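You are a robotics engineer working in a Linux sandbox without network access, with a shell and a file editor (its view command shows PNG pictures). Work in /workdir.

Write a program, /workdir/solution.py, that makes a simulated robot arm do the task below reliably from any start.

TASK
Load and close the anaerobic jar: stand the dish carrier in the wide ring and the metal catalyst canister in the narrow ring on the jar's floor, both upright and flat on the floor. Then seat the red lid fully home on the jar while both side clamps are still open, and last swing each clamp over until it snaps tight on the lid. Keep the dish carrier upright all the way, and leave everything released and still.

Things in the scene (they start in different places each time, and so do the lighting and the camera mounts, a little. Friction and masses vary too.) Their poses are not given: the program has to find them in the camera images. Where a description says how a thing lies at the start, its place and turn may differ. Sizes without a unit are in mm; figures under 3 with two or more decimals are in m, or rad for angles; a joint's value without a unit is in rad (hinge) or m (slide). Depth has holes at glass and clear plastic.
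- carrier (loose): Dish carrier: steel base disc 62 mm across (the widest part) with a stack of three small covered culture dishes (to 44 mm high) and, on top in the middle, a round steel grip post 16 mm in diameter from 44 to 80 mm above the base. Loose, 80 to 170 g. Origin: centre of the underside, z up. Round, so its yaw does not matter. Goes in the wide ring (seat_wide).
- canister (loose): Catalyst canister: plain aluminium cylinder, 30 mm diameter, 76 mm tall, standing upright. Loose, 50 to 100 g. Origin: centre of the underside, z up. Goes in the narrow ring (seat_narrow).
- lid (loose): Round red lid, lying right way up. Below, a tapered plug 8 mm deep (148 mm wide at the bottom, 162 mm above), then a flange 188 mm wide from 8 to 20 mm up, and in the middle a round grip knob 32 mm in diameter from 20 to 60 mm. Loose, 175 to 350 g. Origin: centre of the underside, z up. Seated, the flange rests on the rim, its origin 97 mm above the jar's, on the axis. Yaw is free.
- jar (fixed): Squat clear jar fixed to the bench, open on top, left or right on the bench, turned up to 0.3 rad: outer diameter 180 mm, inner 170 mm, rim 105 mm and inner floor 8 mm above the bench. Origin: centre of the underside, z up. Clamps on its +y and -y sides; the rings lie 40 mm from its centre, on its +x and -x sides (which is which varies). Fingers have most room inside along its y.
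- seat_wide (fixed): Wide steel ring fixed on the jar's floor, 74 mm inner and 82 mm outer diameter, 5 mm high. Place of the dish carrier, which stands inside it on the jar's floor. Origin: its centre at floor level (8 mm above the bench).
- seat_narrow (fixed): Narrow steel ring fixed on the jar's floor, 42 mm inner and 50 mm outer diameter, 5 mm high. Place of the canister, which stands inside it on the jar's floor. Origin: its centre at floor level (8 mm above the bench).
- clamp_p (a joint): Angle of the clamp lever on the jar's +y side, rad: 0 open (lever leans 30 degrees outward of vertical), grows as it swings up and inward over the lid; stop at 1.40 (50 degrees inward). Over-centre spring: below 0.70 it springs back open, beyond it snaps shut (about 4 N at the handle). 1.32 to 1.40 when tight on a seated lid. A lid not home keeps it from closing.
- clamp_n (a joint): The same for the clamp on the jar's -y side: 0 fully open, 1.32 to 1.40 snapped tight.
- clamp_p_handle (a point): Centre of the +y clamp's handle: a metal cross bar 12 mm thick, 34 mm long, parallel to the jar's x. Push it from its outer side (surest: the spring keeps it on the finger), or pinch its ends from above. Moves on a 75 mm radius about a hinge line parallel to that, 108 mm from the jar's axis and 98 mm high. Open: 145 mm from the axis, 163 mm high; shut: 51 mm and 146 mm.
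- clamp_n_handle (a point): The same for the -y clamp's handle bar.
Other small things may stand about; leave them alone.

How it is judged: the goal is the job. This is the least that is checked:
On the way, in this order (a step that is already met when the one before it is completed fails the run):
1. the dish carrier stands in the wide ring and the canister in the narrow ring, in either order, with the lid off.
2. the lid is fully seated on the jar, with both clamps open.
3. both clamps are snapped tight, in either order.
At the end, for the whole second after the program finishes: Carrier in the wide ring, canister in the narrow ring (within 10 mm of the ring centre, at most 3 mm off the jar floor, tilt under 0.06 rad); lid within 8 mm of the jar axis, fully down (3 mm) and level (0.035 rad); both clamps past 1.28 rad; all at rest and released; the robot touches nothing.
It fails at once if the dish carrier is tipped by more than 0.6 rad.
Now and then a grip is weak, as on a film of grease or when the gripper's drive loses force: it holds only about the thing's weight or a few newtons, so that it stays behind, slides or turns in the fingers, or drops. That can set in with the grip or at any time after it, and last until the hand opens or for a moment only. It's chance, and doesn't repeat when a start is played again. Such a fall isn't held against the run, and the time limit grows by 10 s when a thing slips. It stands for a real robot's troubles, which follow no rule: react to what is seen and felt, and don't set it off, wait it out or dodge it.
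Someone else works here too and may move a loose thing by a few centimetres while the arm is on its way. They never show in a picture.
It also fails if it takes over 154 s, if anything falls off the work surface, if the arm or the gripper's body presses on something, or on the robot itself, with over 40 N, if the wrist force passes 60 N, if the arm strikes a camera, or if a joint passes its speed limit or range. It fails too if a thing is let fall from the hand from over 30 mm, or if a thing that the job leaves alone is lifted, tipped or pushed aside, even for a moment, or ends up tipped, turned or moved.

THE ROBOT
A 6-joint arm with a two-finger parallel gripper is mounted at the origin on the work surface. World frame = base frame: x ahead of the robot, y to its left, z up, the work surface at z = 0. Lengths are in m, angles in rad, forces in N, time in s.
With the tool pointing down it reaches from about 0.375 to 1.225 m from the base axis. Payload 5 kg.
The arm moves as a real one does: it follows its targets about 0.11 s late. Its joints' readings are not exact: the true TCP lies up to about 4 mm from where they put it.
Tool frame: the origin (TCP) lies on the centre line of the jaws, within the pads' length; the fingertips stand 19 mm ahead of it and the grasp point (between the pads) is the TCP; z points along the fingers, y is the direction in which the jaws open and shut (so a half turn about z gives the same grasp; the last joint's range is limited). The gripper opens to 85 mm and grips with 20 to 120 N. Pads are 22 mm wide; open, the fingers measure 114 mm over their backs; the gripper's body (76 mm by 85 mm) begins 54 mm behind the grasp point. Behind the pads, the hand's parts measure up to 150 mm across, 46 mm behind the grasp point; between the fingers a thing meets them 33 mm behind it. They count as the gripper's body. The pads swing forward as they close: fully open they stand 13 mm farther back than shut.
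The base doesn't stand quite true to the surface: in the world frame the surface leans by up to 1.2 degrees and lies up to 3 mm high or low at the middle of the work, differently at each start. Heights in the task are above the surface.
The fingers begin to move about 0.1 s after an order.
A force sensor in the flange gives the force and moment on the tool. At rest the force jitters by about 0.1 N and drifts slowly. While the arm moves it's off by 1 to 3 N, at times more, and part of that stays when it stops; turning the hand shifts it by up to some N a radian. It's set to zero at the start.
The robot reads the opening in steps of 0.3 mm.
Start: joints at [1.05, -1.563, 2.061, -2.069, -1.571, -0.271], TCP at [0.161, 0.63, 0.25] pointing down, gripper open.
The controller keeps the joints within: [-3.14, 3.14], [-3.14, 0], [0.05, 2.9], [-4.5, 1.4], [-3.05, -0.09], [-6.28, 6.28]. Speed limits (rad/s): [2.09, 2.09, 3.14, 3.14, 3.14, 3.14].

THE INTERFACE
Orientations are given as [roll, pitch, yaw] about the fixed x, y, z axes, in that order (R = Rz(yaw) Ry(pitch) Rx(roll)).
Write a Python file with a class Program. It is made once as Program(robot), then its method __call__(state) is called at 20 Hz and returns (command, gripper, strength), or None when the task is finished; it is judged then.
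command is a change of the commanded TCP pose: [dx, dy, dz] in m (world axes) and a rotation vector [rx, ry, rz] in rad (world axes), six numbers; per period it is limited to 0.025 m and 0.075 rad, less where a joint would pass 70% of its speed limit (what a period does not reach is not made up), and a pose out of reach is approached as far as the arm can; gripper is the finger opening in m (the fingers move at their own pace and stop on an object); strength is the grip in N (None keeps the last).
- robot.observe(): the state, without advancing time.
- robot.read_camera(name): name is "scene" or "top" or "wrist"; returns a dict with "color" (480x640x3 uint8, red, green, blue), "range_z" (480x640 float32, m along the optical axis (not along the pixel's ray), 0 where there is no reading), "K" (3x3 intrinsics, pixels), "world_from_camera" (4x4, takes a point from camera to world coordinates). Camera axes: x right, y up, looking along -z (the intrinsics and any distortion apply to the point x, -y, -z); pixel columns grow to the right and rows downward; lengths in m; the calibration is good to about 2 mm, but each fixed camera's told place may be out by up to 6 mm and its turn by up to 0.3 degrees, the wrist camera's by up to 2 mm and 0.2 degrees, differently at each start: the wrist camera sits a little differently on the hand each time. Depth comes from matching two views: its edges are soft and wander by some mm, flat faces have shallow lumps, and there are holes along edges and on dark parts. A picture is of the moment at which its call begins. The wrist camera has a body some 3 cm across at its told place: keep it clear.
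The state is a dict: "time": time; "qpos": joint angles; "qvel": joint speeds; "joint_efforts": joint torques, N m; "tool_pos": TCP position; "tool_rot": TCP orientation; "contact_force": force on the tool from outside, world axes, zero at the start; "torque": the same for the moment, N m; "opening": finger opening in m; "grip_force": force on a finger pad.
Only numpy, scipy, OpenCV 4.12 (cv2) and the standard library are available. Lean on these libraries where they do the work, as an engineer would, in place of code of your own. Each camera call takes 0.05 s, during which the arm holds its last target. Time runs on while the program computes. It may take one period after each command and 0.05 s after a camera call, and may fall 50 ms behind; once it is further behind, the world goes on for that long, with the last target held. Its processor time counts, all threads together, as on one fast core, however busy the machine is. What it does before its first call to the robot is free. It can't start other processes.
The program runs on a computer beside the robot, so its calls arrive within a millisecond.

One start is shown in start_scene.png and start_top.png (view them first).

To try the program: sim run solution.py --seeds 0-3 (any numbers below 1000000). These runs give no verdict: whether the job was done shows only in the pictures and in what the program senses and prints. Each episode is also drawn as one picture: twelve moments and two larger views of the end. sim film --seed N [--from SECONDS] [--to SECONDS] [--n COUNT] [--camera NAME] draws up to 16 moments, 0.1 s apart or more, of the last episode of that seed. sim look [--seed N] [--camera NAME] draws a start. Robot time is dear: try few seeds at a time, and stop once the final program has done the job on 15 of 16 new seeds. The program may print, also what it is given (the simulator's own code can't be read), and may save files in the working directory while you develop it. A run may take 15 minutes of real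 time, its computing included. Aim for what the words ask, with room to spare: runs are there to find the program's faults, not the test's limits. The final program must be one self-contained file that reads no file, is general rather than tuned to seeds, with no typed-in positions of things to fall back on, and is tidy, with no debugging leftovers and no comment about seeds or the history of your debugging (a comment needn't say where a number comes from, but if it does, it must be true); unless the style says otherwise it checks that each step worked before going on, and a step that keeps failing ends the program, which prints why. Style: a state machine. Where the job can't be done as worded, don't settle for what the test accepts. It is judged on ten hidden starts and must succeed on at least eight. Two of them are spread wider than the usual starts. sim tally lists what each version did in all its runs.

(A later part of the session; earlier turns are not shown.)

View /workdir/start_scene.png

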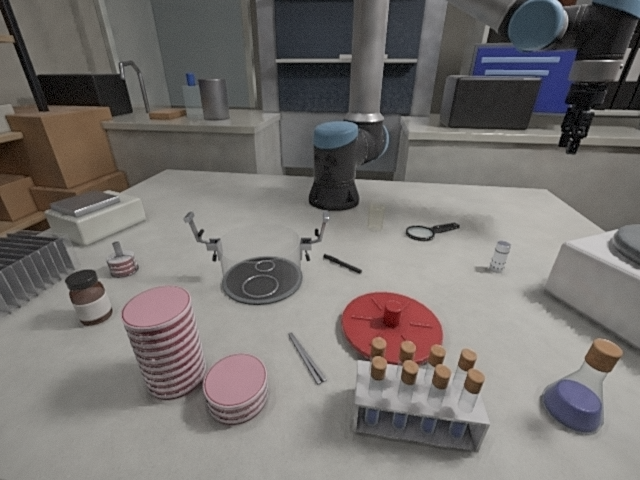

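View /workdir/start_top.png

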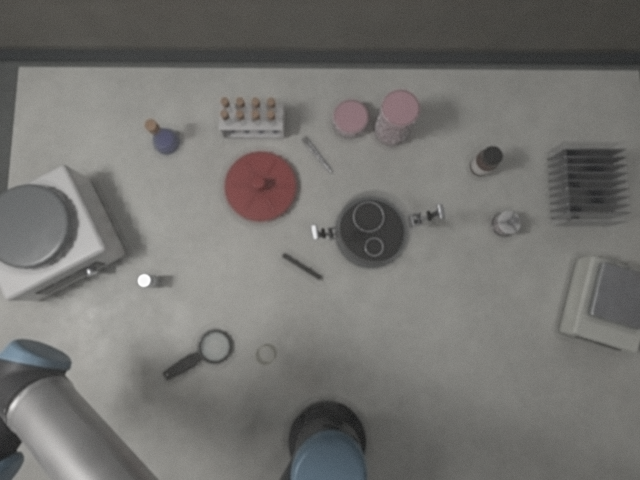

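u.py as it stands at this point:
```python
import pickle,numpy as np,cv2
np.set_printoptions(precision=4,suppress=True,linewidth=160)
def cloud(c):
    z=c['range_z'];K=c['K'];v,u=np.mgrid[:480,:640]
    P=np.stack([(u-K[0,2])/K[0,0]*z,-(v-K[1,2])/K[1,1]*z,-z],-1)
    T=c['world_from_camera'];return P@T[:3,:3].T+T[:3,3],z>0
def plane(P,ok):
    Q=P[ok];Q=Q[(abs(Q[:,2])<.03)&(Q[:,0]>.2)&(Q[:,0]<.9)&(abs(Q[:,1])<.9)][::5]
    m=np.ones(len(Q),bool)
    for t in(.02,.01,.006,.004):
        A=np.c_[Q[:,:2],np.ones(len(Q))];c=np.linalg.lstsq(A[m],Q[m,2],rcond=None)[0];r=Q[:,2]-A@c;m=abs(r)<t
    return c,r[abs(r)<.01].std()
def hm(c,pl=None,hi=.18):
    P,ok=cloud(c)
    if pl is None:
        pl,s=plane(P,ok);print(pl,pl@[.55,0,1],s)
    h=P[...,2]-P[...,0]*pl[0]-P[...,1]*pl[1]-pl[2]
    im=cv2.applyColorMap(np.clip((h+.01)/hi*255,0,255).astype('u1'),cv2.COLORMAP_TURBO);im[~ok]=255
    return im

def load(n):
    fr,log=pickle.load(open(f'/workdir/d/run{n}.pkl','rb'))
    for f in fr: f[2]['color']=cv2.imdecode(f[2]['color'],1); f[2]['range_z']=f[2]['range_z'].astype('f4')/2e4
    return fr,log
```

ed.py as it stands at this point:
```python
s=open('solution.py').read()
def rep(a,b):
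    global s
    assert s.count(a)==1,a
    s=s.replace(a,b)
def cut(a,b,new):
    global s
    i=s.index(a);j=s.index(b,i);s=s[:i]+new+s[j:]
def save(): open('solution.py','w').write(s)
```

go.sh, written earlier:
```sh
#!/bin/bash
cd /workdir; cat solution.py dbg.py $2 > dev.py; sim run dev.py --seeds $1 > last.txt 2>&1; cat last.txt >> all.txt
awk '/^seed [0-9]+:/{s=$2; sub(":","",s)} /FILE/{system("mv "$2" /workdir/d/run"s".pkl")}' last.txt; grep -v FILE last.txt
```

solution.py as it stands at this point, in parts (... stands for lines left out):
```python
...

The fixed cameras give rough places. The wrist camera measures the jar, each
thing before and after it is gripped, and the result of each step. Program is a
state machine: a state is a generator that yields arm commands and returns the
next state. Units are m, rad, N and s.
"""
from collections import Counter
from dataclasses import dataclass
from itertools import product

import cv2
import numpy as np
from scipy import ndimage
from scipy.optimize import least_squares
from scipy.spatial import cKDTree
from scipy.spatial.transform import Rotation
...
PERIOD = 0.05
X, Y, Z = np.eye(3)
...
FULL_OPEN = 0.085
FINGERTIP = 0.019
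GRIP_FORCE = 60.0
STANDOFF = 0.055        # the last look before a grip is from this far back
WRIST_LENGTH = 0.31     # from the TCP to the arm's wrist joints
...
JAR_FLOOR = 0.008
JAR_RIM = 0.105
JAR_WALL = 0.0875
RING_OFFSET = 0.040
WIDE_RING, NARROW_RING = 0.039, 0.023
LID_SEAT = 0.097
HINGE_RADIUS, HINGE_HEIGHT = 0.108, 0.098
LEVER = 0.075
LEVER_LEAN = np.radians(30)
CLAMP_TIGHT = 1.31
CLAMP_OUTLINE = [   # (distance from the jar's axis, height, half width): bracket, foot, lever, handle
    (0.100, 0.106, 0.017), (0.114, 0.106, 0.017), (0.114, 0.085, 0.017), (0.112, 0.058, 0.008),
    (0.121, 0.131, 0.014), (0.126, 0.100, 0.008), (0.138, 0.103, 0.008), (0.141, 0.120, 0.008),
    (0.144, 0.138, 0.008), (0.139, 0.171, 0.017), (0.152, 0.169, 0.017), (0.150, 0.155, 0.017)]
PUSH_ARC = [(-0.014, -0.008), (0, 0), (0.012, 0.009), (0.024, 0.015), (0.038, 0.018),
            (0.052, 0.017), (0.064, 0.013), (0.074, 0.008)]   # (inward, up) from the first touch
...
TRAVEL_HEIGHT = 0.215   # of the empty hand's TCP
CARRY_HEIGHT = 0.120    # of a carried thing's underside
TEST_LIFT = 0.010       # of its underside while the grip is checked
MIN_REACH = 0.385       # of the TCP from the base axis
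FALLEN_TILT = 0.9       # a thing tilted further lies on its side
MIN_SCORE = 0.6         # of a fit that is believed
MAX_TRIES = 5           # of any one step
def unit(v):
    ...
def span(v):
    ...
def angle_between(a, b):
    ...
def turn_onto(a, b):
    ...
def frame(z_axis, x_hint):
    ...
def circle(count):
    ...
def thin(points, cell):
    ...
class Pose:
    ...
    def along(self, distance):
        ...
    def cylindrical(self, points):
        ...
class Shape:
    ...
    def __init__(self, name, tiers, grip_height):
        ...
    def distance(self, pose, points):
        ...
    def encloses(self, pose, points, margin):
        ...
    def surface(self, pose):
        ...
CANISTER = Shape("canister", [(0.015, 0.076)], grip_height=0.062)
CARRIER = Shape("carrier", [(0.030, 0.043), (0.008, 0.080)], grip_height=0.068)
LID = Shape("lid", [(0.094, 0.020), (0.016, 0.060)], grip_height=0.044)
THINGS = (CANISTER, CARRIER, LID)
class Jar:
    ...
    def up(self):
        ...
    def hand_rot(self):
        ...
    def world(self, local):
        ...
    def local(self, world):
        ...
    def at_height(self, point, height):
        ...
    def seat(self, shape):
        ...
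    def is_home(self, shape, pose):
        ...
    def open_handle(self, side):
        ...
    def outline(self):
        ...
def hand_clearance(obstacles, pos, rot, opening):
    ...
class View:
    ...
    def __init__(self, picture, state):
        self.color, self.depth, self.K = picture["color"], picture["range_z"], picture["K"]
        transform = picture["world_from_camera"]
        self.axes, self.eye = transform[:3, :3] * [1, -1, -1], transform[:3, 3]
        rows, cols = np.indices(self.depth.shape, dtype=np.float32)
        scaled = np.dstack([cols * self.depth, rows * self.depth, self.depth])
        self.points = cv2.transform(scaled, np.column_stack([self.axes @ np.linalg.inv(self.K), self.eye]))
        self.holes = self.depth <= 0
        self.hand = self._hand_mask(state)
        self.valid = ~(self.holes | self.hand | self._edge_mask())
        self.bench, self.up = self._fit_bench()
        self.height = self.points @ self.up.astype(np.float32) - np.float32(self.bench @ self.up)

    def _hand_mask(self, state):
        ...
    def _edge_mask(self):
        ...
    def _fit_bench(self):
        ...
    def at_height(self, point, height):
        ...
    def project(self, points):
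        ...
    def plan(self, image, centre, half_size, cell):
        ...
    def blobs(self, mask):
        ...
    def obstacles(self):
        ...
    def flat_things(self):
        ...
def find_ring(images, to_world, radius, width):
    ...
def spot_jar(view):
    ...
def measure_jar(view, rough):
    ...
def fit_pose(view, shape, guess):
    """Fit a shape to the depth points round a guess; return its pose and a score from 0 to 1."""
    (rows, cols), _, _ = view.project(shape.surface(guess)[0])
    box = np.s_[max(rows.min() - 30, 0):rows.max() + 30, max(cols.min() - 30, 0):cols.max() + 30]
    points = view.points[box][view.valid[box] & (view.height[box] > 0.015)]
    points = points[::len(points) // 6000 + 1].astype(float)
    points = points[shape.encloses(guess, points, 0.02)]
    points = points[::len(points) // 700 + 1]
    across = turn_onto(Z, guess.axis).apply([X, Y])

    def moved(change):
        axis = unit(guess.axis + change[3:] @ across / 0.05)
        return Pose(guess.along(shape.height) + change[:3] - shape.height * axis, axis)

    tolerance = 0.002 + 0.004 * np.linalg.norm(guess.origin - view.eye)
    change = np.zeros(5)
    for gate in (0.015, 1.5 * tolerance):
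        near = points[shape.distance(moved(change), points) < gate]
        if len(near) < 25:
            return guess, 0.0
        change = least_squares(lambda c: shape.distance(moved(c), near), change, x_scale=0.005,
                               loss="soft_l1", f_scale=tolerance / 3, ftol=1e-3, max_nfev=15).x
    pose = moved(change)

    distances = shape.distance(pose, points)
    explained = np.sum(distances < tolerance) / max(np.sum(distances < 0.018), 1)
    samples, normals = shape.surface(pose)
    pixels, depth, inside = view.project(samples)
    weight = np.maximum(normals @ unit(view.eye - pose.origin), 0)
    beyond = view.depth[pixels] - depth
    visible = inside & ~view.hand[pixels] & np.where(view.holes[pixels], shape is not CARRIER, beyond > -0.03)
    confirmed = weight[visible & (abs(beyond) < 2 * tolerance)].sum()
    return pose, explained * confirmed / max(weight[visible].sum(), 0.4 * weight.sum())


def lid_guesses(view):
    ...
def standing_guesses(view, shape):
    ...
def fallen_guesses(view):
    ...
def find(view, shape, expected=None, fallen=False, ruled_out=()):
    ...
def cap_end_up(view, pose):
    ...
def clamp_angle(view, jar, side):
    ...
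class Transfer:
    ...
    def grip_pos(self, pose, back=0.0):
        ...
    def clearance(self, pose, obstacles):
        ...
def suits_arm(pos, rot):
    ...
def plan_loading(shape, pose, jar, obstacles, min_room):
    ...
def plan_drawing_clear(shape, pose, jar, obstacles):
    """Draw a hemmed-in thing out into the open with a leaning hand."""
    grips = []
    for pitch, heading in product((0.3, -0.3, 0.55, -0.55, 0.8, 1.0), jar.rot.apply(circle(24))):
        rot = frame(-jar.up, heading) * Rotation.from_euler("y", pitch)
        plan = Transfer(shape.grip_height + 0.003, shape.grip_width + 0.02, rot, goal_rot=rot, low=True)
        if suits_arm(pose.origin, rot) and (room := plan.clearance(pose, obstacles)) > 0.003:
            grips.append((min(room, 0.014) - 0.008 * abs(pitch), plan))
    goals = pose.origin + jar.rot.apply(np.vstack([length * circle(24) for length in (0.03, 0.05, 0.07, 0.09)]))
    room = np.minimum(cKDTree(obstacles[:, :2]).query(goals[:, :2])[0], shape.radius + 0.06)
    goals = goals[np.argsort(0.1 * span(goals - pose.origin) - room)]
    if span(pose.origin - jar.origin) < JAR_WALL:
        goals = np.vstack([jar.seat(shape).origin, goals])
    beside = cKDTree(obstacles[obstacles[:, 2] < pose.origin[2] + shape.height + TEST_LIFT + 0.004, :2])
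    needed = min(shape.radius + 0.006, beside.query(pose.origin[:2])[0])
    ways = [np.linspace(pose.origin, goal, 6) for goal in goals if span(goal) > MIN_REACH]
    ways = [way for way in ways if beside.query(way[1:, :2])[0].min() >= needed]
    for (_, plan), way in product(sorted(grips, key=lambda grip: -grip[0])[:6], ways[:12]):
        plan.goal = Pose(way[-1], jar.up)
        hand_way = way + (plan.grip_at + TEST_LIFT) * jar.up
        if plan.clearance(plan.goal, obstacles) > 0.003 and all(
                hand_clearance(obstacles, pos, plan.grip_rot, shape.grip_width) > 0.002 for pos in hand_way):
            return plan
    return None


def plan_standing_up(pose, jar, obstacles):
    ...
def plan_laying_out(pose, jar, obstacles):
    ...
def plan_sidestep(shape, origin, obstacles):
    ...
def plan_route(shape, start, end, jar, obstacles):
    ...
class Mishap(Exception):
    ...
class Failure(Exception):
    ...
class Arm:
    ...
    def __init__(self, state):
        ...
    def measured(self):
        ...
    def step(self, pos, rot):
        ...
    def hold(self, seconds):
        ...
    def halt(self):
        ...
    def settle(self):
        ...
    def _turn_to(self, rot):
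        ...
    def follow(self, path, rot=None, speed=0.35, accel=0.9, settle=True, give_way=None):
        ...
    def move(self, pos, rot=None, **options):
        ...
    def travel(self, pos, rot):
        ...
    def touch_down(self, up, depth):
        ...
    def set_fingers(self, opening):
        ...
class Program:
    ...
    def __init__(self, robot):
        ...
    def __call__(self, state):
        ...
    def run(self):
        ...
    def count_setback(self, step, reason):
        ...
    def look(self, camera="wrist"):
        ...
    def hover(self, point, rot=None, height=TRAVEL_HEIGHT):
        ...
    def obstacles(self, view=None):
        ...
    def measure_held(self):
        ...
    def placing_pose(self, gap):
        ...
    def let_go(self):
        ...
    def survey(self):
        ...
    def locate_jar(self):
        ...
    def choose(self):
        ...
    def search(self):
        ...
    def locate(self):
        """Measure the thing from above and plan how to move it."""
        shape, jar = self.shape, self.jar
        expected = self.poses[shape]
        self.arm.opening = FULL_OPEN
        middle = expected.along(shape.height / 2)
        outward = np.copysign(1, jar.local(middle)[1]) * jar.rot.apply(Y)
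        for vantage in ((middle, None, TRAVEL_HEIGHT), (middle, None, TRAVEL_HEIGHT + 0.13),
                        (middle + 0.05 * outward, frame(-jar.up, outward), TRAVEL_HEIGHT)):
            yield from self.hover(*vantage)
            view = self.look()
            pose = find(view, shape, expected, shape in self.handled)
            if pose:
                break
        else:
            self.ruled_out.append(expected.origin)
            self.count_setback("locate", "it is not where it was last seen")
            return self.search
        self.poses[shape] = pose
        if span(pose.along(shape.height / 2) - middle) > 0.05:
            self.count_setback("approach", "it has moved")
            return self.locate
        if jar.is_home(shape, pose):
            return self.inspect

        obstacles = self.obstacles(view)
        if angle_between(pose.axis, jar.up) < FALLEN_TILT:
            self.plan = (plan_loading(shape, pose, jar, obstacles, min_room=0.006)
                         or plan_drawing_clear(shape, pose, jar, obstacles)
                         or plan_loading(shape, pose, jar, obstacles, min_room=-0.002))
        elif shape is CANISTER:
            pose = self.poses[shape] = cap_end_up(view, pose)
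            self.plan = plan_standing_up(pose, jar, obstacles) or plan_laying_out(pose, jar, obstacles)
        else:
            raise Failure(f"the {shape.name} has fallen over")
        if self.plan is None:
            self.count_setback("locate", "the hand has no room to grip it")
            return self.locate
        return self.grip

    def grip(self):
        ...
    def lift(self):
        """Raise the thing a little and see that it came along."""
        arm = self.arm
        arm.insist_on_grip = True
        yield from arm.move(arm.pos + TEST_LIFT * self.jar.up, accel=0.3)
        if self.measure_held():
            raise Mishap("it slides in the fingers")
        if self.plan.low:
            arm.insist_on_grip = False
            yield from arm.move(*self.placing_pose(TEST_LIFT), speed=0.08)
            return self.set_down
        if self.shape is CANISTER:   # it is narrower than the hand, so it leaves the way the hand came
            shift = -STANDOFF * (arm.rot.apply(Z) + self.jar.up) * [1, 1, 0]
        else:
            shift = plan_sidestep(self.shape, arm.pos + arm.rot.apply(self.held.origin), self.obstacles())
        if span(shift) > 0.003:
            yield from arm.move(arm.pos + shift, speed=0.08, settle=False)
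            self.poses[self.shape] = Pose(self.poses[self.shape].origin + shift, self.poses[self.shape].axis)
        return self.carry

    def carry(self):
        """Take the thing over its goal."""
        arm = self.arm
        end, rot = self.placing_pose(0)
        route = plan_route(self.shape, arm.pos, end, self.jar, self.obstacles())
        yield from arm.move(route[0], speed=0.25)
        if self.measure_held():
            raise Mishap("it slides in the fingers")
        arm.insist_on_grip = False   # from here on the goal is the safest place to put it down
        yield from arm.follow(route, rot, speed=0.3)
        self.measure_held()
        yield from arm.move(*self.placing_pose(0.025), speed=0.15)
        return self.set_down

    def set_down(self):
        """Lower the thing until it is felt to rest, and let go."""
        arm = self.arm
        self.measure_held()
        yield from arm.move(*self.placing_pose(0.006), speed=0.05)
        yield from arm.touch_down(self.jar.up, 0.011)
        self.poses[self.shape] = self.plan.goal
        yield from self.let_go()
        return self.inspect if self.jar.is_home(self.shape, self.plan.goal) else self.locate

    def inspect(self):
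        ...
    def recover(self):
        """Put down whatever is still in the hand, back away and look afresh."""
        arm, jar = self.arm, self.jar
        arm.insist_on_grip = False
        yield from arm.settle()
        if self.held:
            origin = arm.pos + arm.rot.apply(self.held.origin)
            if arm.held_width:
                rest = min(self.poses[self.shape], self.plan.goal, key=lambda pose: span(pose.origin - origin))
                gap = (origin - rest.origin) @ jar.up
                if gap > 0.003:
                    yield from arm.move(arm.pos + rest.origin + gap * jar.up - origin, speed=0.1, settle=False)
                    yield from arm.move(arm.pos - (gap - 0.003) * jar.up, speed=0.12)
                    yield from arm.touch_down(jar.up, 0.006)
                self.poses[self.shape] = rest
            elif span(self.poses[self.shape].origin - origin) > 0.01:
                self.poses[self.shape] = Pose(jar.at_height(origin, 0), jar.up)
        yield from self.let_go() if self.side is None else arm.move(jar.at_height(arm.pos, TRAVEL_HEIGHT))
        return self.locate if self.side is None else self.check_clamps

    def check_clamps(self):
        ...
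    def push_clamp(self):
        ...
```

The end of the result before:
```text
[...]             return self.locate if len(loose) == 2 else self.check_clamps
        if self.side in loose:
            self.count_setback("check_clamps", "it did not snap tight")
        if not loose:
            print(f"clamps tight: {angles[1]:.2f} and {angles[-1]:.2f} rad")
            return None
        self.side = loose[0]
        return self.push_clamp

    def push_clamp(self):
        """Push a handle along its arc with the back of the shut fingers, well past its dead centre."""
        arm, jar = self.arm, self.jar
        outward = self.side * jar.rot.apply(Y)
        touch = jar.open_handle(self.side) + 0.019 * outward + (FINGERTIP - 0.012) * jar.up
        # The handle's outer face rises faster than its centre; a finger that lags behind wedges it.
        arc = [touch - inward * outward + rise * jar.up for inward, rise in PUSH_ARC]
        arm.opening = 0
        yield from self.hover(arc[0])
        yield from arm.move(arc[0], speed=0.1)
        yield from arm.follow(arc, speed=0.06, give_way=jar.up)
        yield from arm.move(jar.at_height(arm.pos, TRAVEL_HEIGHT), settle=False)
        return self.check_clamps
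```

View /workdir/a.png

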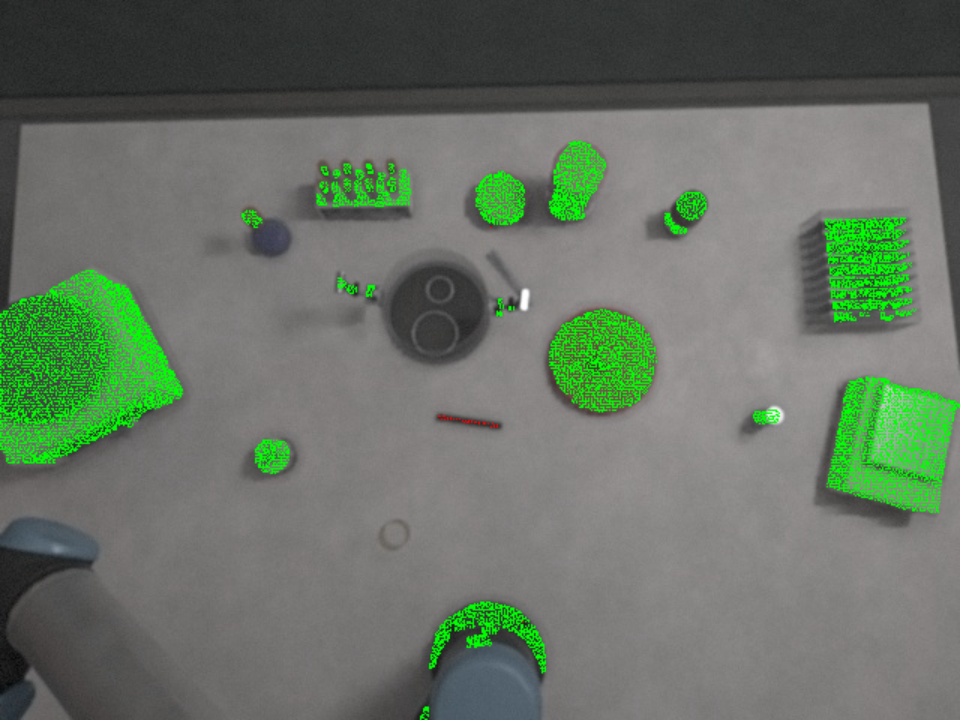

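```bash
cd /workdir; python3 - <<'E'
from u import *
for n in (102,8,121):
  fr,_=load(n)
  for sel in (fr[:1],fr[1:]):
    g=np.concatenate([f[2]['color'].min(-1).ravel() for f in sel]);h=np.concatenate([(f[2]['range_z']==0).ravel() for f in sel])
    print(n,[(a,int(m.sum()),round(float(h[m].mean()),2)) for a in (200,215,230,240,250) if (m:=(g>=a)&(g<a+10 if a<250 else True)).any()])
from ed import *
rep("        self.hand = self._hand_mask(state)\n","        self.glare = self.color.min(-1) > 225   # leaves holes in the depth of shiny metal\n        self.hand = self._hand_mask(state)\n")
rep("    visible = inside & ~view.hand[pixels] & np.where(view.holes[pixels], shape is not CARRIER, beyond > -0.03)\n","""    hole_is_natural = view.glare[pixels] | (shape is CARRIER)   # its dishes are clear plastic
    visible = inside & ~view.hand[pixels] & np.where(view.holes[pixels], ~hole_is_natural, beyond > -0.03)
""")
rep('''        if self.held:
            origin =''','''        if self.held:
            with suppress(Mishap):
                self.measure_held()
            origin =''')
rep("(gap - 0.003) * jar.up, speed=0.12)","(gap - 0.003) * jar.up, speed=speed)")
rep('''        arm.insist_on_grip = False
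        yield from arm.settle()''','''        speed = 0.12 if arm.insist_on_grip else 0.03   # only the way back down from a lift is known to be free
        arm.insist_on_grip = False
        yield from arm.settle()''')
rep("from dataclasses","from contextlib import suppress\nfrom dataclasses")
rep('''        yield from self.let_go() if self.side is None else arm.move(jar.at_height(arm.pos, TRAVEL_HEIGHT))
        return self.locate if self.side is None else self.check_clamps
''','''        yield from self.let_go()
        return self.locate
''')
rep('''        yield from arm.settle()
        if self.held:''','''        yield from arm.settle()
        if self.side:
            yield from arm.move(jar.at_height(arm.pos, TRAVEL_HEIGHT))
            return self.check_clamps
        if self.held:''')
save()
E
python3 t4.py | grep -E "NOPLAN|MISS|DISAG|NONE"; sim run solution.py --seeds 2000-2007 | sed 's/(forces.*limit)//'
```

```text
102 [(200, 12, 0.17), (215, 21, 0.1), (230, 52, 0.04), (240, 31, 0.06), (250, 35, 0.14)]
102 [(200, 1913, 0.01), (215, 1605, 0.01), (230, 855, 0.0), (240, 305, 0.02), (250, 175, 0.04)]
8 []
8 [(200, 109572, 0.14), (215, 11654, 0.2), (230, 4161, 0.08), (240, 3760, 0.03), (250, 3972, 0.01)]
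121 []
121 [(200, 35654, 0.17), (215, 1547, 0.04), (230, 401, 0.0), (240, 246, 0.01), (250, 401, 0.01)]
seed 2000: ran (64.14 s, 1.59 s of it while the program computed)
  peaks : {'wrist_N': 8.98, 'joint_speed': 0.46}; upsets: ['carrier was moved 18 mm at 21.0 s']
  printed:
    canister seated: 1.4 mm off centre, +0.1 mm in height
    canister seated: 1.4 mm off centre, +0.2 mm in height
    carrier seated: 0.7 mm off centre, -0.1 mm in height
    lid seated: 0.6 mm off centre, +0.5 mm in height
    clamps tight: 1.37 and 1.37 rad
    Done: the jar is loaded, its lid is seated and both clamps are tight.
seed 2001: ran (72.38 s, 1.62 s of it while the program computed)
  peaks : {'wrist_N': 12.07, 'joint_speed': 0.45}
  printed:
    canister, carry: the grip is weak
    canister seated: 0.9 mm off centre, -0.1 mm in height
    canister seated: 0.7 mm off centre, +0.0 mm in height
    carrier seated: 2.1 mm off centre, -0.3 mm in height
    lid seated: 1.0 mm off centre, +0.1 mm in height
    clamps tight: 1.38 and 1.38 rad
    Done: the jar is loaded, its lid is seated and both clamps are tight.
seed 2002: ran (64.08 s, 1.52 s of it while the program computed)
  peaks : {'wrist_N': 8.62, 'joint_speed': 0.46}
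  printed:
    canister seated: 0.7 mm off centre, +0.0 mm in height
    canister seated: 2.0 mm off centre, +0.1 mm in height
    carrier seated: 1.7 mm off centre, -0.2 mm in height
    lid seated: 0.8 mm off centre, +0.1 mm in height
    clamps tight: 1.38 and 1.38 rad
    Done: the jar is loaded, its lid is seated and both clamps are tight.
seed 2003: ran (66.81 s, 1.61 s of it while the program computed)
  peaks : {'wrist_N': 8.76, 'joint_speed': 0.46}
  printed:
    canister seated: 1.4 mm off centre, -0.1 mm in height
    canister seated: 1.0 mm off centre, -0.1 mm in height
    carrier seated: 1.2 mm off centre, -0.3 mm in height
    lid seated: 1.6 mm off centre, -0.0 mm in height
    clamps tight: 1.38 and 1.38 rad
    Done: the jar is loaded, its lid is seated and both clamps are tight.
seed 2004: ran (115.52 s, 2.77 s of it while the program computed)
  peaks : {'wrist_N': 9.1, 'joint_speed': 0.46}; upsets: ['carrier was moved 35 mm at 15.2 s']
  printed:
    canister seated: 2.4 mm off centre, +0.1 mm in height
    carrier, lift: the grip is weak
    carrier, lift: it is not seen between the fingers
    carrier, grip: it has moved
    canister seated: 1.4 mm off centre, +0.1 mm in height
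    carrier seated: 2.9 mm off centre, -0.3 mm in height
    lid seated: 0.2 mm off centre, +0.3 mm in height
    clamps tight: 1.37 and 1.38 rad
    Done: the jar is loaded, its lid is seated and both clamps are tight.
seed 2005: ran (87.03 s, 1.62 s of it while the program computed)
  peaks : {'wrist_N': 8.36, 'joint_speed': 0.37}; upsets: ['carrier was moved 27 mm at 42.4 s']
  printed:
    canister, lift: the grip is weak
    canister, lift: the grip is weak
    canister, carry: the grip is weak
    canister seated: 1.2 mm off centre, -0.1 mm in height
    carrier, grip: it has moved
    canister seated: 1.5 mm off centre, -0.2 mm in height
    carrier seated: 2.3 mm off centre, -0.3 mm in height
    lid seated: 2.8 mm off centre, -0.1 mm in height
    clamps tight: 1.37 and 1.39 rad
    Done: the jar is loaded, its lid is seated and both clamps are tight.
seed 2006: ran (64.33 s, 1.93 s of it while the program computed)
  peaks : {'wrist_N': 9.49, 'joint_speed': 0.37}; upsets: ['carrier was moved 24 mm at 20.0 s']
  printed:
    canister seated: 1.2 mm off centre, +0.1 mm in height
    canister seated: 1.4 mm off centre, +0.0 mm in height
    carrier seated: 1.0 mm off centre, -0.3 mm in height
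    lid seated: 0.5 mm off centre, +0.2 mm in height
    clamps tight: 1.37 and 1.38 rad
    Done: the jar is loaded, its lid is seated and both clamps are tight.
seed 2007: ran (66.63 s, 1.78 s of it while the program computed)
  peaks : {'wrist_N': 10.11, 'joint_speed': 0.46}; upsets: ['carrier was moved 34 mm at 2.3 s']
  printed:
    canister seated: 1.2 mm off centre, +0.2 mm in height
    canister seated: 0.8 mm off centre, +0.2 mm in height
    carrier seated: 1.4 mm off centre, -0.2 mm in height
    lid seated: 2.3 mm off centre, +0.3 mm in height
    clamps tight: 1.37 and 1.38 rad
    Done: the jar is loaded, its lid is seated and both clamps are tight.
seed 2000 drawn, picture: /workdir/pics/film_100_2000.png
seed 2001 drawn, picture: /workdir/pics/film_100_2001.png
seed 2002 drawn, picture: /workdir/pics/film_100_2002.png
seed 2003 drawn, picture: /workdir/pics/film_100_2003.png
seed 2004 drawn, picture: /workdir/pics/film_100_2004.png
seed 2005 drawn, picture: /workdir/pics/film_100_2005.png
seed 2006 drawn, picture: /workdir/pics/film_100_2006.png
seed 2007 drawn, picture: /workdir/pics/film_100_2007.png
8 run
```

```bash
cd /workdir; python3 - <<'E'
from ed import *
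rep("        self.glare = self.color.min(-1) > 225   # leaves holes in the depth of shiny metal\n","")
cut("    hole_is_natural =","    confirmed =","""    opaque = shape is not CARRIER   # a depth hole does not speak against the carrier's clear dishes
    visible = inside & ~view.hand[pixels] & np.where(view.holes[pixels], opaque, beyond > -0.03)
""")
save()
E
sim film --seed 2004 --from 20 --to 80 --n 16 --camera wrist; cp $(ls -t pics/part*2004.png|head -1) b.png; ./go.sh 2004 | head -50
```

View /workdir/b.png

```text
picture: /workdir/pics/part_3_2004.png
seed 2004: ran (83.34 s, 1.69 s of it while the program computed)
  peaks (forces smoothed over 0.04 s; joint_speed as a share of its limit): {'wrist_N': 10.38, 'joint_speed': 0.46}; upsets: ['carrier was moved 35 mm at 15.2 s']
  printed:
        0.0 survey dF 0 [array([0.455, 0.425, 0.002]), array([ 0.578, -0.364,  0.   ]), array([0.465, 0.048, 0.003])]
        0.1 locate_jar dF 6 [ 0.522 -0.167 -0.001] [0.011 0.008 0.094] 1.0
        4.3 locate dF 3 canister [0.453 0.427 0.002] tilt 0.01 turn 0.00 clr 0.027
        6.9 grip dF 6 held [ 0.2 -0.8 62.2] [ 0.001 -0.007 -1.   ]
       10.4 lift dF 5 held [ 0.4 -1.  62.3] [-0.001  0.001 -1.   ]
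       11.1 carry dF 3 held [ 0.4 -0.5 62.3] [-0.001 -0.007 -1.   ]
       17.3 set_down dF 10 
    canister seated: 1.2 mm off centre, +0.1 mm in height
       20.8 inspect dF 2 canister off [-0.3  1.1  0.1] tilt 0.002
       21.5 locate dF 3 carrier [ 0.577 -0.328 -0.001] tilt 0.00 turn 2.62 clr 0.012
       22.9 grip dF 14 held [-23.2  -0.2  67.4] [ 0.299  0.009 -0.954]
       29.7 lift dF 5 held [-23.    0.5  67.5] [ 0.299  0.005 -0.954]
       31.9 set_down dF 8 
       34.9 locate dF 8 carrier [ 0.648 -0.32  -0.002] tilt 0.00 turn 0.00 clr 0.030
       38.5 grip dF 5 held [-0.3 -1.1 68.2] [ 0.006  0.004 -1.   ]
       41.8 lift dF 5 held [-0.3 -1.1 68.1] [ 0.009 -0.002 -1.   ]
       42.5 carry dF 3 held [-0.1 -1.  68.1] [ 0.005  0.002 -1.   ]
       46.1 set_down dF 11 
    canister seated: 1.4 mm off centre, +0.2 mm in height
    carrier seated: 1.8 mm off centre, -0.2 mm in height
       49.6 inspect dF 2 carrier off [ 1.2  1.3 -0.2] tilt 0.002
       50.3 locate dF 3 lid [0.462 0.05  0.   ] tilt 0.00 turn 1.83 clr 0.019
       52.0 grip dF 11 held [ 0.4 -1.9 44.2] [-0.004  0.014 -1.   ]
       57.9 lift dF 12 held [ 0.1 -1.5 44.3] [ 0.001  0.004 -1.   ]
       59.3 carry dF 7 held [ 0.1 -1.4 44.3] [ 0.     0.003 -1.   ]
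       64.5 set_down dF 5 
    lid seated: 2.9 mm off centre, +0.4 mm in height
       67.6 inspect dF 1 lid off [-0.6  2.8  0.4] tilt 0.001
          clamp 1 -0.004
          clamp -1 0.006
       67.9 check_clamps dF 2 
       68.7 push_clamp dF 4 
          clamp 1 1.368
          clamp -1 0.004
       74.4 check_clamps dF 2 
       75.4 push_clamp dF 5 
          clamp 1 1.368
          clamp -1 1.377
    clamps tight: 1.37 and 1.38 rad
       80.9 check_clamps dF 3 
    Done: the jar is loaded, its lid is seated and both clamps are tight.
seed 2004 drawn, picture: /workdir/pics/film_101_2004.png
1 run
```

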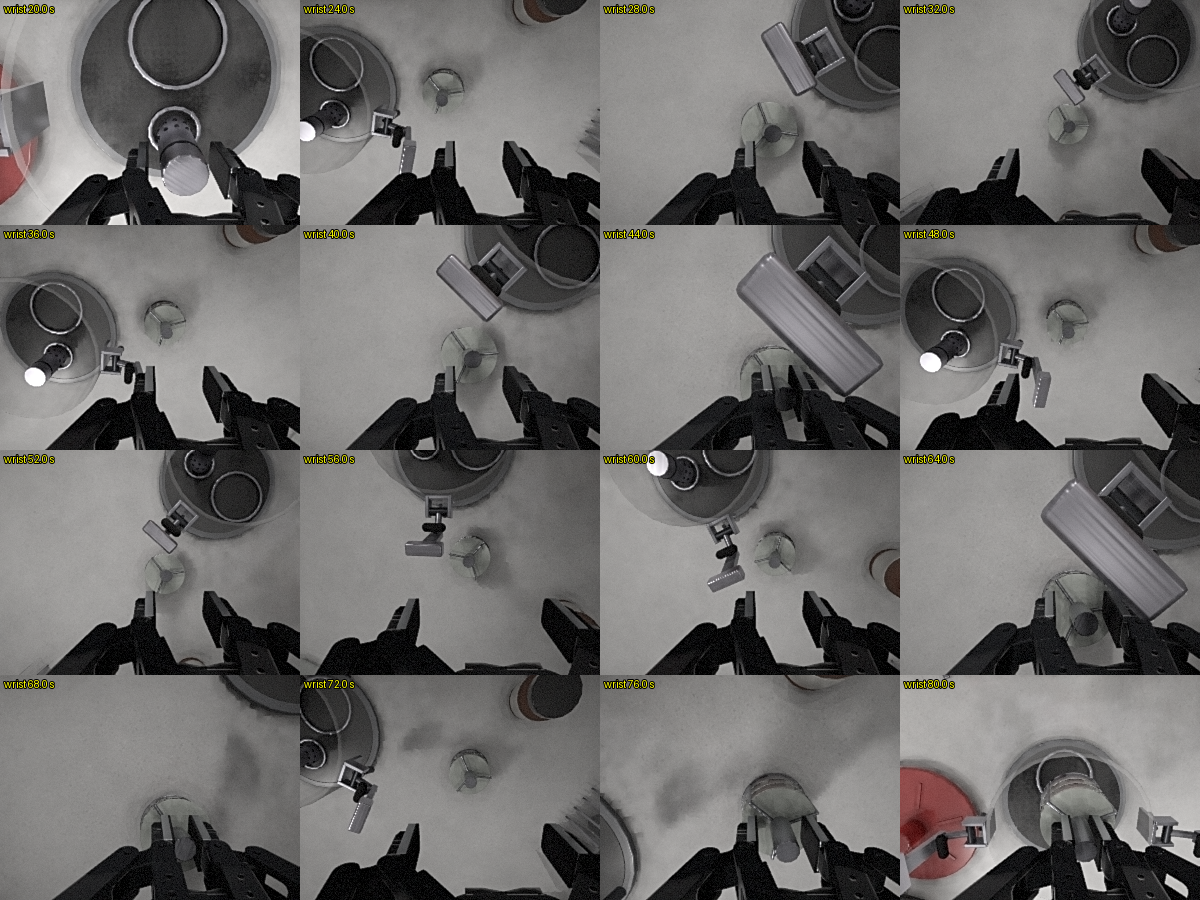

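```bash
cd /workdir; python3 - <<'E'
from ed import *
rep("(0.3, -0.3, 0.55, -0.55, 0.8, 1.0)","(-0.3, -0.55, -0.8, 0.55, 0.8, 1.0)")
rep("            grips.append((min(room, 0.014) - 0.008 * abs(pitch), plan))\n","""            # A positive pitch puts the camera over the obstacle, which may block its view.
            awkward = 0.008 * abs(pitch) + 0.005 * (pitch > 0) + 0.0005 * (rot * jar.hand_rot.inv()).magnitude()
            grips.append((min(room, 0.014) - awkward, plan))
""")
rep("""        for vantage in ((middle, None, TRAVEL_HEIGHT), (middle""","""        as_turned = frame(-jar.up, self.arm.rot.apply(X)) if span(self.arm.pos - middle) < 0.06 else None
        for vantage in ((middle, as_turned, TRAVEL_HEIGHT), (middle""")
save()
E
python3 t4.py | grep -E "LOW|NOPLAN|MISS|DISAG|NONE"; sim run solution.py --seeds 2004,8,119,150 | sed 's/(forces.*limit)//' | grep -v "seated:"
```

```text
119 [0.49 0.17] -0.21 (scenemiss carrier) | can r0.163 clr 0.016 LOW [-0.0528  0.1543 -0.0011] [ 0.1614 -0.2389 -0.9575] [-0.0153  0.0476  0.0005] 0.2s | car r0.451 h0.12 | lid r0.332 h0.12
135 [0.59 0.17] 0.29 (scenemiss carrier) | can r0.719 h0.12 | car r0.151 clr 0.015 LOW [-0.0573  0.1394  0.0002] [ 0.2815 -0.0869 -0.9556] [-0.05   -0.0016  0.0004] 0.2s | lid r0.448 h0.12
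140 [0.48 0.13] -0.17 | can r0.176 clr 0.017 LOW [ 0.0495  0.1689 -0.0012] [-0.2947  0.0427 -0.9546] [ 0.0207  0.0455 -0.0004] 0.2s | car r0.491 h0.12 | lid r0.292 h0.12
150 [0.54 0.18] -0.11 | can r0.175 clr 0.018 LOW [-0.0475  0.1684  0.0005] [ 0.1193 -0.2887 -0.95  ] [-0.0075  0.0494 -0.0009] 0.2s | car r0.594 h0.12 | lid r0.304 h0.15
run8 [0.45 0.27] 0.17 | can r0.150 clr 0.013 LOW [ 0.0514  0.1404 -0.001 ] [-0.2344 -0.1906 -0.9533] [ 0.0493  0.0085 -0.0004] 0.2s | car r0.624 h0.12 | lid r0.395 h0.12
seed 2004: ran (76.08 s, 1.58 s of it while the program computed)
  peaks : {'wrist_N': 9.13, 'joint_speed': 0.46}; upsets: ['carrier was moved 35 mm at 15.2 s']
  printed:
    clamps tight: 1.37 and 1.38 rad
    Done: the jar is loaded, its lid is seated and both clamps are tight.
seed 8: ran (77.58 s, 2.08 s of it while the program computed)
  peaks : {'wrist_N': 9.37, 'joint_speed': 0.42}; upsets: ['carrier was moved 16 mm at 30.9 s']
  printed:
    carrier, grip: it has moved
    clamps tight: 1.37 and 1.38 rad
    Done: the jar is loaded, its lid is seated and both clamps are tight.
seed 119: ran (78.53 s, 1.72 s of it while the program computed)
  peaks : {'wrist_N': 10.76, 'joint_speed': 0.39}; upsets: ['carrier was moved 27 mm at 34.2 s']
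  printed:
    clamps tight: 1.37 and 1.38 rad
    Done: the jar is loaded, its lid is seated and both clamps are tight.
seed 150: ran (79.12 s, 1.52 s of it while the program computed)
  peaks : {'wrist_N': 8.31, 'joint_speed': 0.38}
  printed:
    clamps tight: 1.38 and 1.38 rad
    Done: the jar is loaded, its lid is seated and both clamps are tight.
seed 8 drawn, picture: /workdir/pics/film_105_8.png
seed 119 drawn, picture: /workdir/pics/film_105_119.png
seed 150 drawn, picture: /workdir/pics/film_105_150.png
seed 2004 drawn, picture: /workdir/pics/film_105_2004.png
4 run
```

```bash
cd /workdir; sim run solution.py --seeds 3000-3007 > f1.txt; sed 's/(forces.*limit)//' f1.txt | grep -v -E "seated:|printed"
```

```text
seed 3000: ran (64.27 s, 1.32 s of it while the program computed)
  peaks : {'wrist_N': 9.46, 'joint_speed': 0.47}; upsets: ['carrier was moved 17 mm at 21.2 s']
    clamps tight: 1.37 and 1.38 rad
    Done: the jar is loaded, its lid is seated and both clamps are tight.
seed 3001: ran (64.09 s, 1.59 s of it while the program computed)
  peaks : {'wrist_N': 11.29, 'joint_speed': 0.46}
    clamps tight: 1.37 and 1.38 rad
    Done: the jar is loaded, its lid is seated and both clamps are tight.
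seed 3002: ran (65.53 s, 1.38 s of it while the program computed)
  peaks : {'wrist_N': 8.71, 'joint_speed': 0.41}
    clamps tight: 1.37 and 1.38 rad
    Done: the jar is loaded, its lid is seated and both clamps are tight.
seed 3003: ran (65.48 s, 1.32 s of it while the program computed)
  peaks : {'wrist_N': 7.39, 'joint_speed': 0.37}
    clamps tight: 1.38 and 1.38 rad
    Done: the jar is loaded, its lid is seated and both clamps are tight.
seed 3004: ran (63.15 s, 1.3 s of it while the program computed)
  peaks : {'wrist_N': 9.43, 'joint_speed': 0.35}
    clamps tight: 1.38 and 1.38 rad
    Done: the jar is loaded, its lid is seated and both clamps are tight.
seed 3005: ran (65.38 s, 1.38 s of it while the program computed)
  peaks : {'wrist_N': 6.6, 'joint_speed': 0.45}; upsets: ['carrier was moved 35 mm at 20.9 s']
    clamps tight: 1.38 and 1.39 rad
    Done: the jar is loaded, its lid is seated and both clamps are tight.
seed 3006: ran (65.24 s, 1.44 s of it while the program computed)
  peaks : {'wrist_N': 8.76, 'joint_speed': 0.46}; upsets: ['carrier was moved 27 mm at 20.5 s']
    clamps tight: 1.38 and 1.38 rad
    Done: the jar is loaded, its lid is seated and both clamps are tight.
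seed 3007: ran (69.39 s, 1.44 s of it while the program computed)
  peaks : {'wrist_N': 9.3, 'joint_speed': 0.43}; upsets: ['carrier was moved 22 mm at 21.8 s']
    carrier, lift: the grip is weak
    clamps tight: 1.37 and 1.38 rad
    Done: the jar is loaded, its lid is seated and both clamps are tight.
seed 3000 drawn, picture: /workdir/pics/film_113_3000.png
seed 3001 drawn, picture: /workdir/pics/film_113_3001.png
seed 3002 drawn, picture: /workdir/pics/film_113_3002.png
seed 3003 drawn, picture: /workdir/pics/film_113_3003.png
seed 3004 drawn, picture: /workdir/pics/film_113_3004.png
seed 3005 drawn, picture: /workdir/pics/film_113_3005.png
seed 3006 drawn, picture: /workdir/pics/film_113_3006.png
seed 3007 drawn, picture: /workdir/pics/film_113_3007.png
8 run
```

```bash
cd /workdir; sim run solution.py --seeds 3008-3015 > f2.txt; sed 's/(forces.*limit)//' f2.txt | grep -v -E "seated:|printed|drawn"; cat f1.txt f2.txt | grep seated: | awk '{if($3>m[$1])m[$1]=$3; h=$7<0?-$7:$7+0; if(h>H)H=h}END{for(k in m)print k,m[k];print H}'; python3 - <<'E'
import cv2,glob,numpy as np
im=[cv2.resize(cv2.imread(glob.glob(f'/workdir/pics/film_*_{s}.png')[0])[675:,:600],(440,330)) for s in range(3000,3016)]
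cv2.imwrite('/workdir/a.png',np.vstack([np.hstack(im[i:i+4]) for i in range(0,16,4)]))
E
sim tally | tail -8; grep -n -i -E "seed|debug|pickle|open\(" solution.py; wc -l solution.py; sed -n 1,62p solution.py
```

View /workdir/a.png

```text
seed 3008: ran (63.84 s, 1.44 s of it while the program computed)
  peaks : {'wrist_N': 11.05, 'joint_speed': 0.4}; upsets: ['carrier was moved 26 mm at 19.8 s']
    clamps tight: 1.37 and 1.38 rad
    Done: the jar is loaded, its lid is seated and both clamps are tight.
seed 3009: ran (69.65 s, 1.65 s of it while the program computed)
  peaks : {'wrist_N': 9.43, 'joint_speed': 0.36}; upsets: ['carrier was moved 21 mm at 2.4 s']
    lid, lift: the grip is weak
    clamps tight: 1.37 and 1.38 rad
    Done: the jar is loaded, its lid is seated and both clamps are tight.
seed 3010: ran (65.18 s, 1.32 s of it while the program computed)
  peaks : {'wrist_N': 8.3, 'joint_speed': 0.47}; upsets: ['carrier was moved 18 mm at 15.1 s']
    clamps tight: 1.38 and 1.38 rad
    Done: the jar is loaded, its lid is seated and both clamps are tight.
seed 3011: ran (78.82 s, 1.67 s of it while the program computed)
  peaks : {'wrist_N': 7.66, 'joint_speed': 0.37}; upsets: ['carrier was moved 27 mm at 2.4 s']
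    carrier, carry: the grip is weak
    carrier, lift: the grip is weak
    clamps tight: 1.38 and 1.39 rad
    Done: the jar is loaded, its lid is seated and both clamps are tight.
seed 3012: ran (64.53 s, 1.58 s of it while the program computed)
  peaks : {'wrist_N': 9.92, 'joint_speed': 0.46}
    clamps tight: 1.37 and 1.38 rad
    Done: the jar is loaded, its lid is seated and both clamps are tight.
seed 3013: ran (64.53 s, 1.38 s of it while the program computed)
  peaks : {'wrist_N': 12.63, 'joint_speed': 0.45}
    clamps tight: 1.36 and 1.38 rad
    Done: the jar is loaded, its lid is seated and both clamps are tight.
seed 3014: ran (66.27 s, 1.67 s of it while the program computed)
  peaks : {'wrist_N': 9.46, 'joint_speed': 0.45}; upsets: ['carrier was moved 22 mm at 4.4 s']
    clamps tight: 1.37 and 1.38 rad
    Done: the jar is loaded, its lid is seated and both clamps are tight.
seed 3015: ran (65.53 s, 1.57 s of it while the program computed)
  peaks : {'wrist_N': 7.71, 'joint_speed': 0.4}; upsets: ['carrier was moved 17 mm at 22.7 s']
    clamps tight: 1.37 and 1.38 rad
    Done: the jar is loaded, its lid is seated and both clamps are tight.
8 run
canister 3.3
lid 2.6
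carrier 2.9
0.6
version 5, dev.py: 4 runs, on seeds 3,7-9; peak wrist force 10 N, highest fall 0 mm, largest shift of a thing to be left alone 0 mm
version 6, dump.py: 60 runs, on seeds 100-159; peak wrist force 0 N, highest fall 0 mm, largest shift of a thing to be left alone 0 mm
version 7, dev.py: 4 runs, on seeds 8,101,121,135; peak wrist force 10 N, highest fall 0 mm, largest shift of a thing to be left alone 0 mm
version 8, dev.py: 4 runs, on seeds 102-105; peak wrist force 11 N, highest fall 99 mm, largest shift of a thing to be left alone 0 mm
version 9, dev.py: 4 runs, on seeds 102,107,110,117; peak wrist force 18 N, highest fall 93 mm, largest shift of a thing to be left alone 0 mm
version 10, solution.py: 8 runs, on seeds 2000-2007; peak wrist force 12 N, highest fall 0 mm, largest shift of a thing to be left alone 0 mm
version 11, dev.py: 1 runs, on seeds 2004; peak wrist force 10 N, highest fall 0 mm, largest shift of a thing to be left alone 0 mm
version 12, solution.py as it stands: 20 runs, on seeds 8,119,150,2004,3000-3015; peak wrist force 13 N, highest fall 0 mm, largest shift of a thing to be left alone 0 mm
1053 solution.py
"""Load an anaerobic jar, seat its lid and snap both clamps shut.

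The fixed cameras give rough places. The wrist camera measures the jar, each
thing before and after it is gripped, and the result of each step. Program is a
state machine: a state is a generator that yields arm commands and returns the
next state. Units are m, rad, N and s.
"""
from collections import Counter
from contextlib import suppress
from dataclasses import dataclass
from itertools import product

import cv2
import numpy as np
from scipy import ndimage
from scipy.optimize import least_squares
from scipy.spatial import cKDTree
from scipy.spatial.transform import Rotation

cv2.setNumThreads(1)

PERIOD = 0.05
X, Y, Z = np.eye(3)

# Hand
FULL_OPEN = 0.085
FINGERTIP = 0.019
GRIP_FORCE = 60.0
STANDOFF = 0.055        # the last look before a grip is from this far back
WRIST_LENGTH = 0.31     # from the TCP to the arm's wrist joints

# Jar and clamps
JAR_FLOOR = 0.008
JAR_RIM = 0.105
JAR_WALL = 0.0875
RING_OFFSET = 0.040
WIDE_RING, NARROW_RING = 0.039, 0.023
LID_SEAT = 0.097
HINGE_RADIUS, HINGE_HEIGHT = 0.108, 0.098
LEVER = 0.075
LEVER_LEAN = np.radians(30)
CLAMP_TIGHT = 1.31
CLAMP_OUTLINE = [   # (distance from the jar's axis, height, half width): bracket, foot, lever, handle
    (0.100, 0.106, 0.017), (0.114, 0.106, 0.017), (0.114, 0.085, 0.017), (0.112, 0.058, 0.008),
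    (0.121, 0.131, 0.014), (0.126, 0.100, 0.008), (0.138, 0.103, 0.008), (0.141, 0.120, 0.008),
    (0.144, 0.138, 0.008), (0.139, 0.171, 0.017), (0.152, 0.169, 0.017), (0.150, 0.155, 0.017)]
PUSH_ARC = [(-0.014, -0.008), (0, 0), (0.012, 0.009), (0.024, 0.015), (0.038, 0.018),
            (0.052, 0.017), (0.064, 0.013), (0.074, 0.008)]   # (inward, up) from the first touch

# Heights above the bench
TRAVEL_HEIGHT = 0.215   # of the empty hand's TCP
CARRY_HEIGHT = 0.120    # of a carried thing's underside
TEST_LIFT = 0.010       # of its underside while the grip is checked

MIN_REACH = 0.385       # of the TCP from the base axis
FALLEN_TILT = 0.9       # a thing tilted further lies on its side
MIN_SCORE = 0.6         # of a fit that is believed
MAX_TRIES = 5           # of any one step


# ---------------------------------------------------------------- geometry
```

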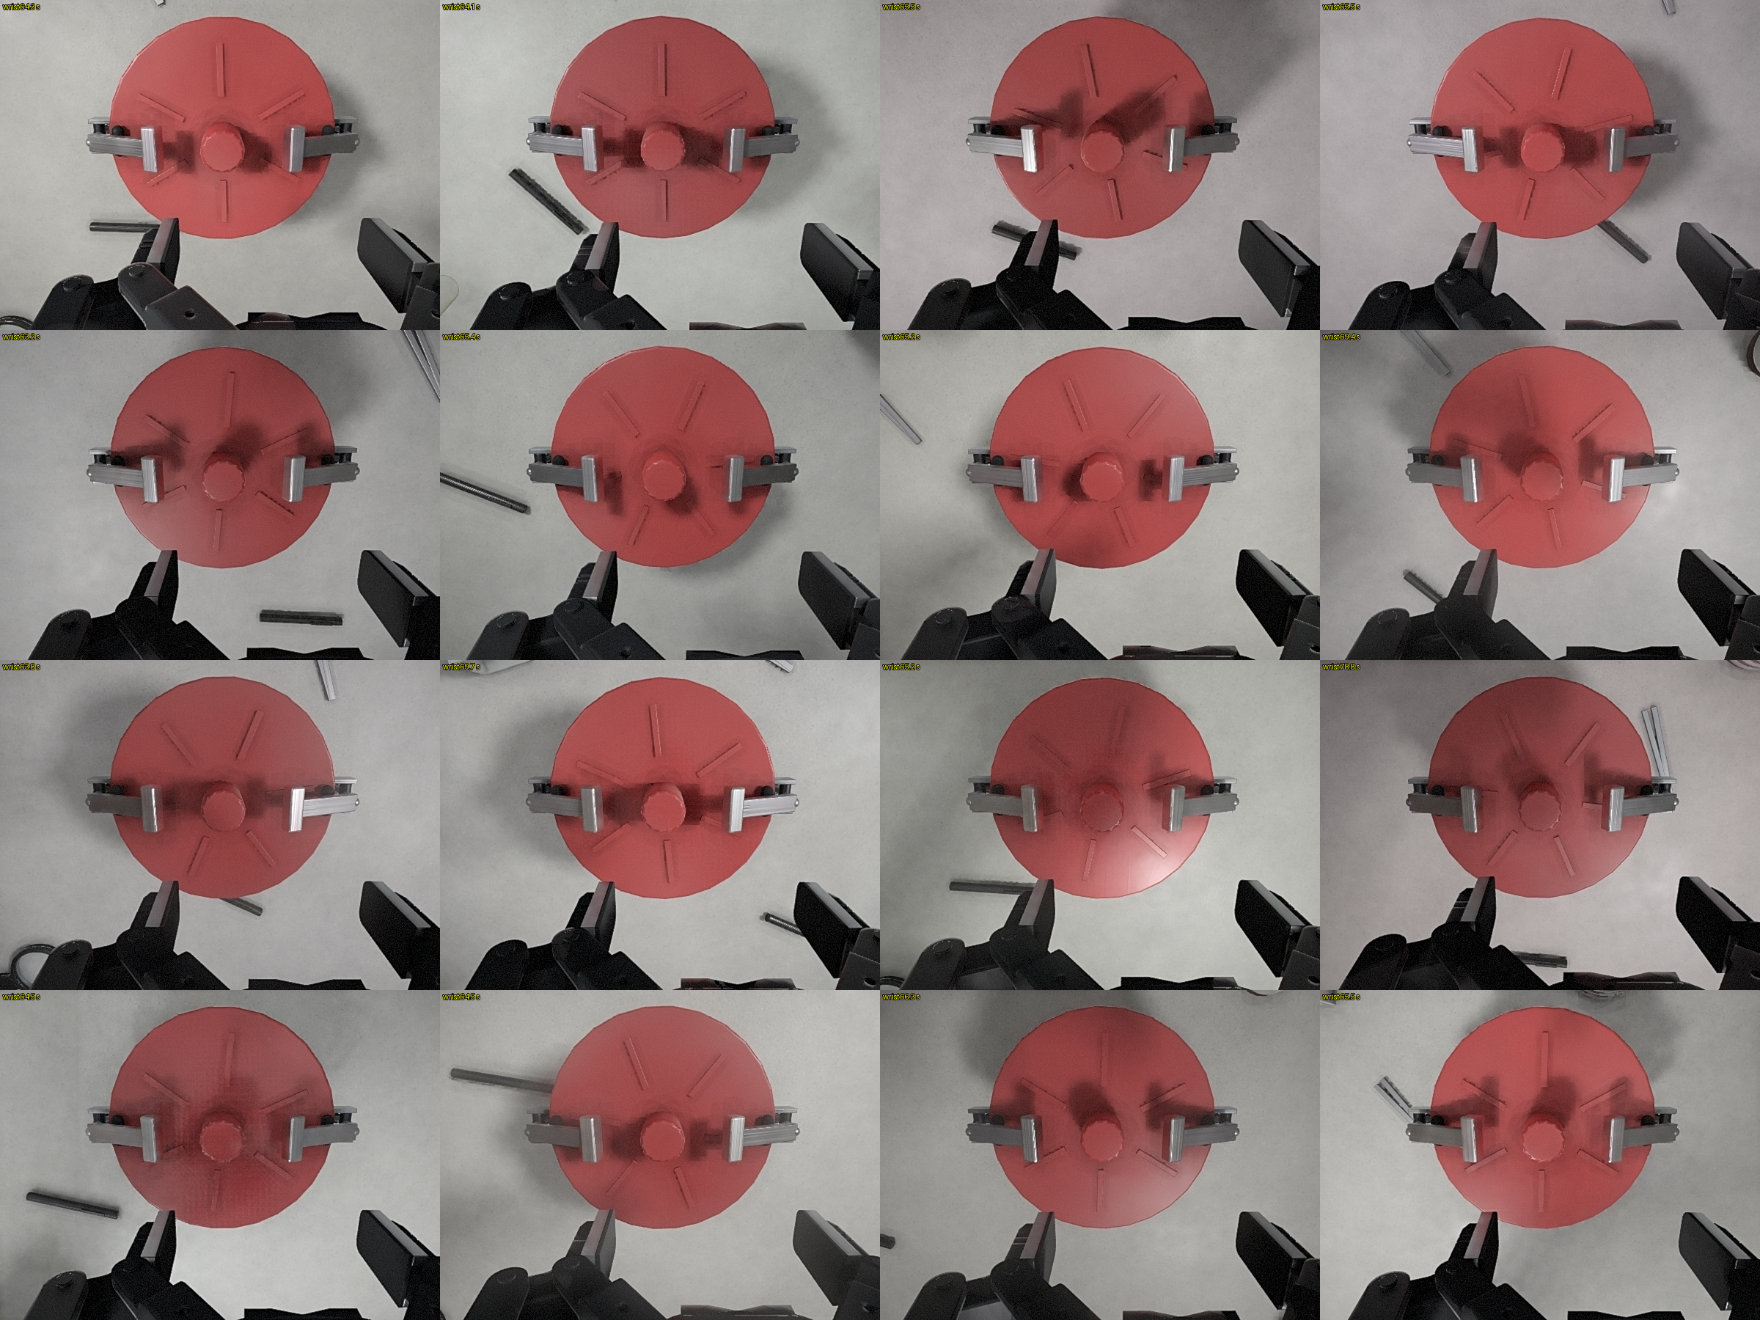

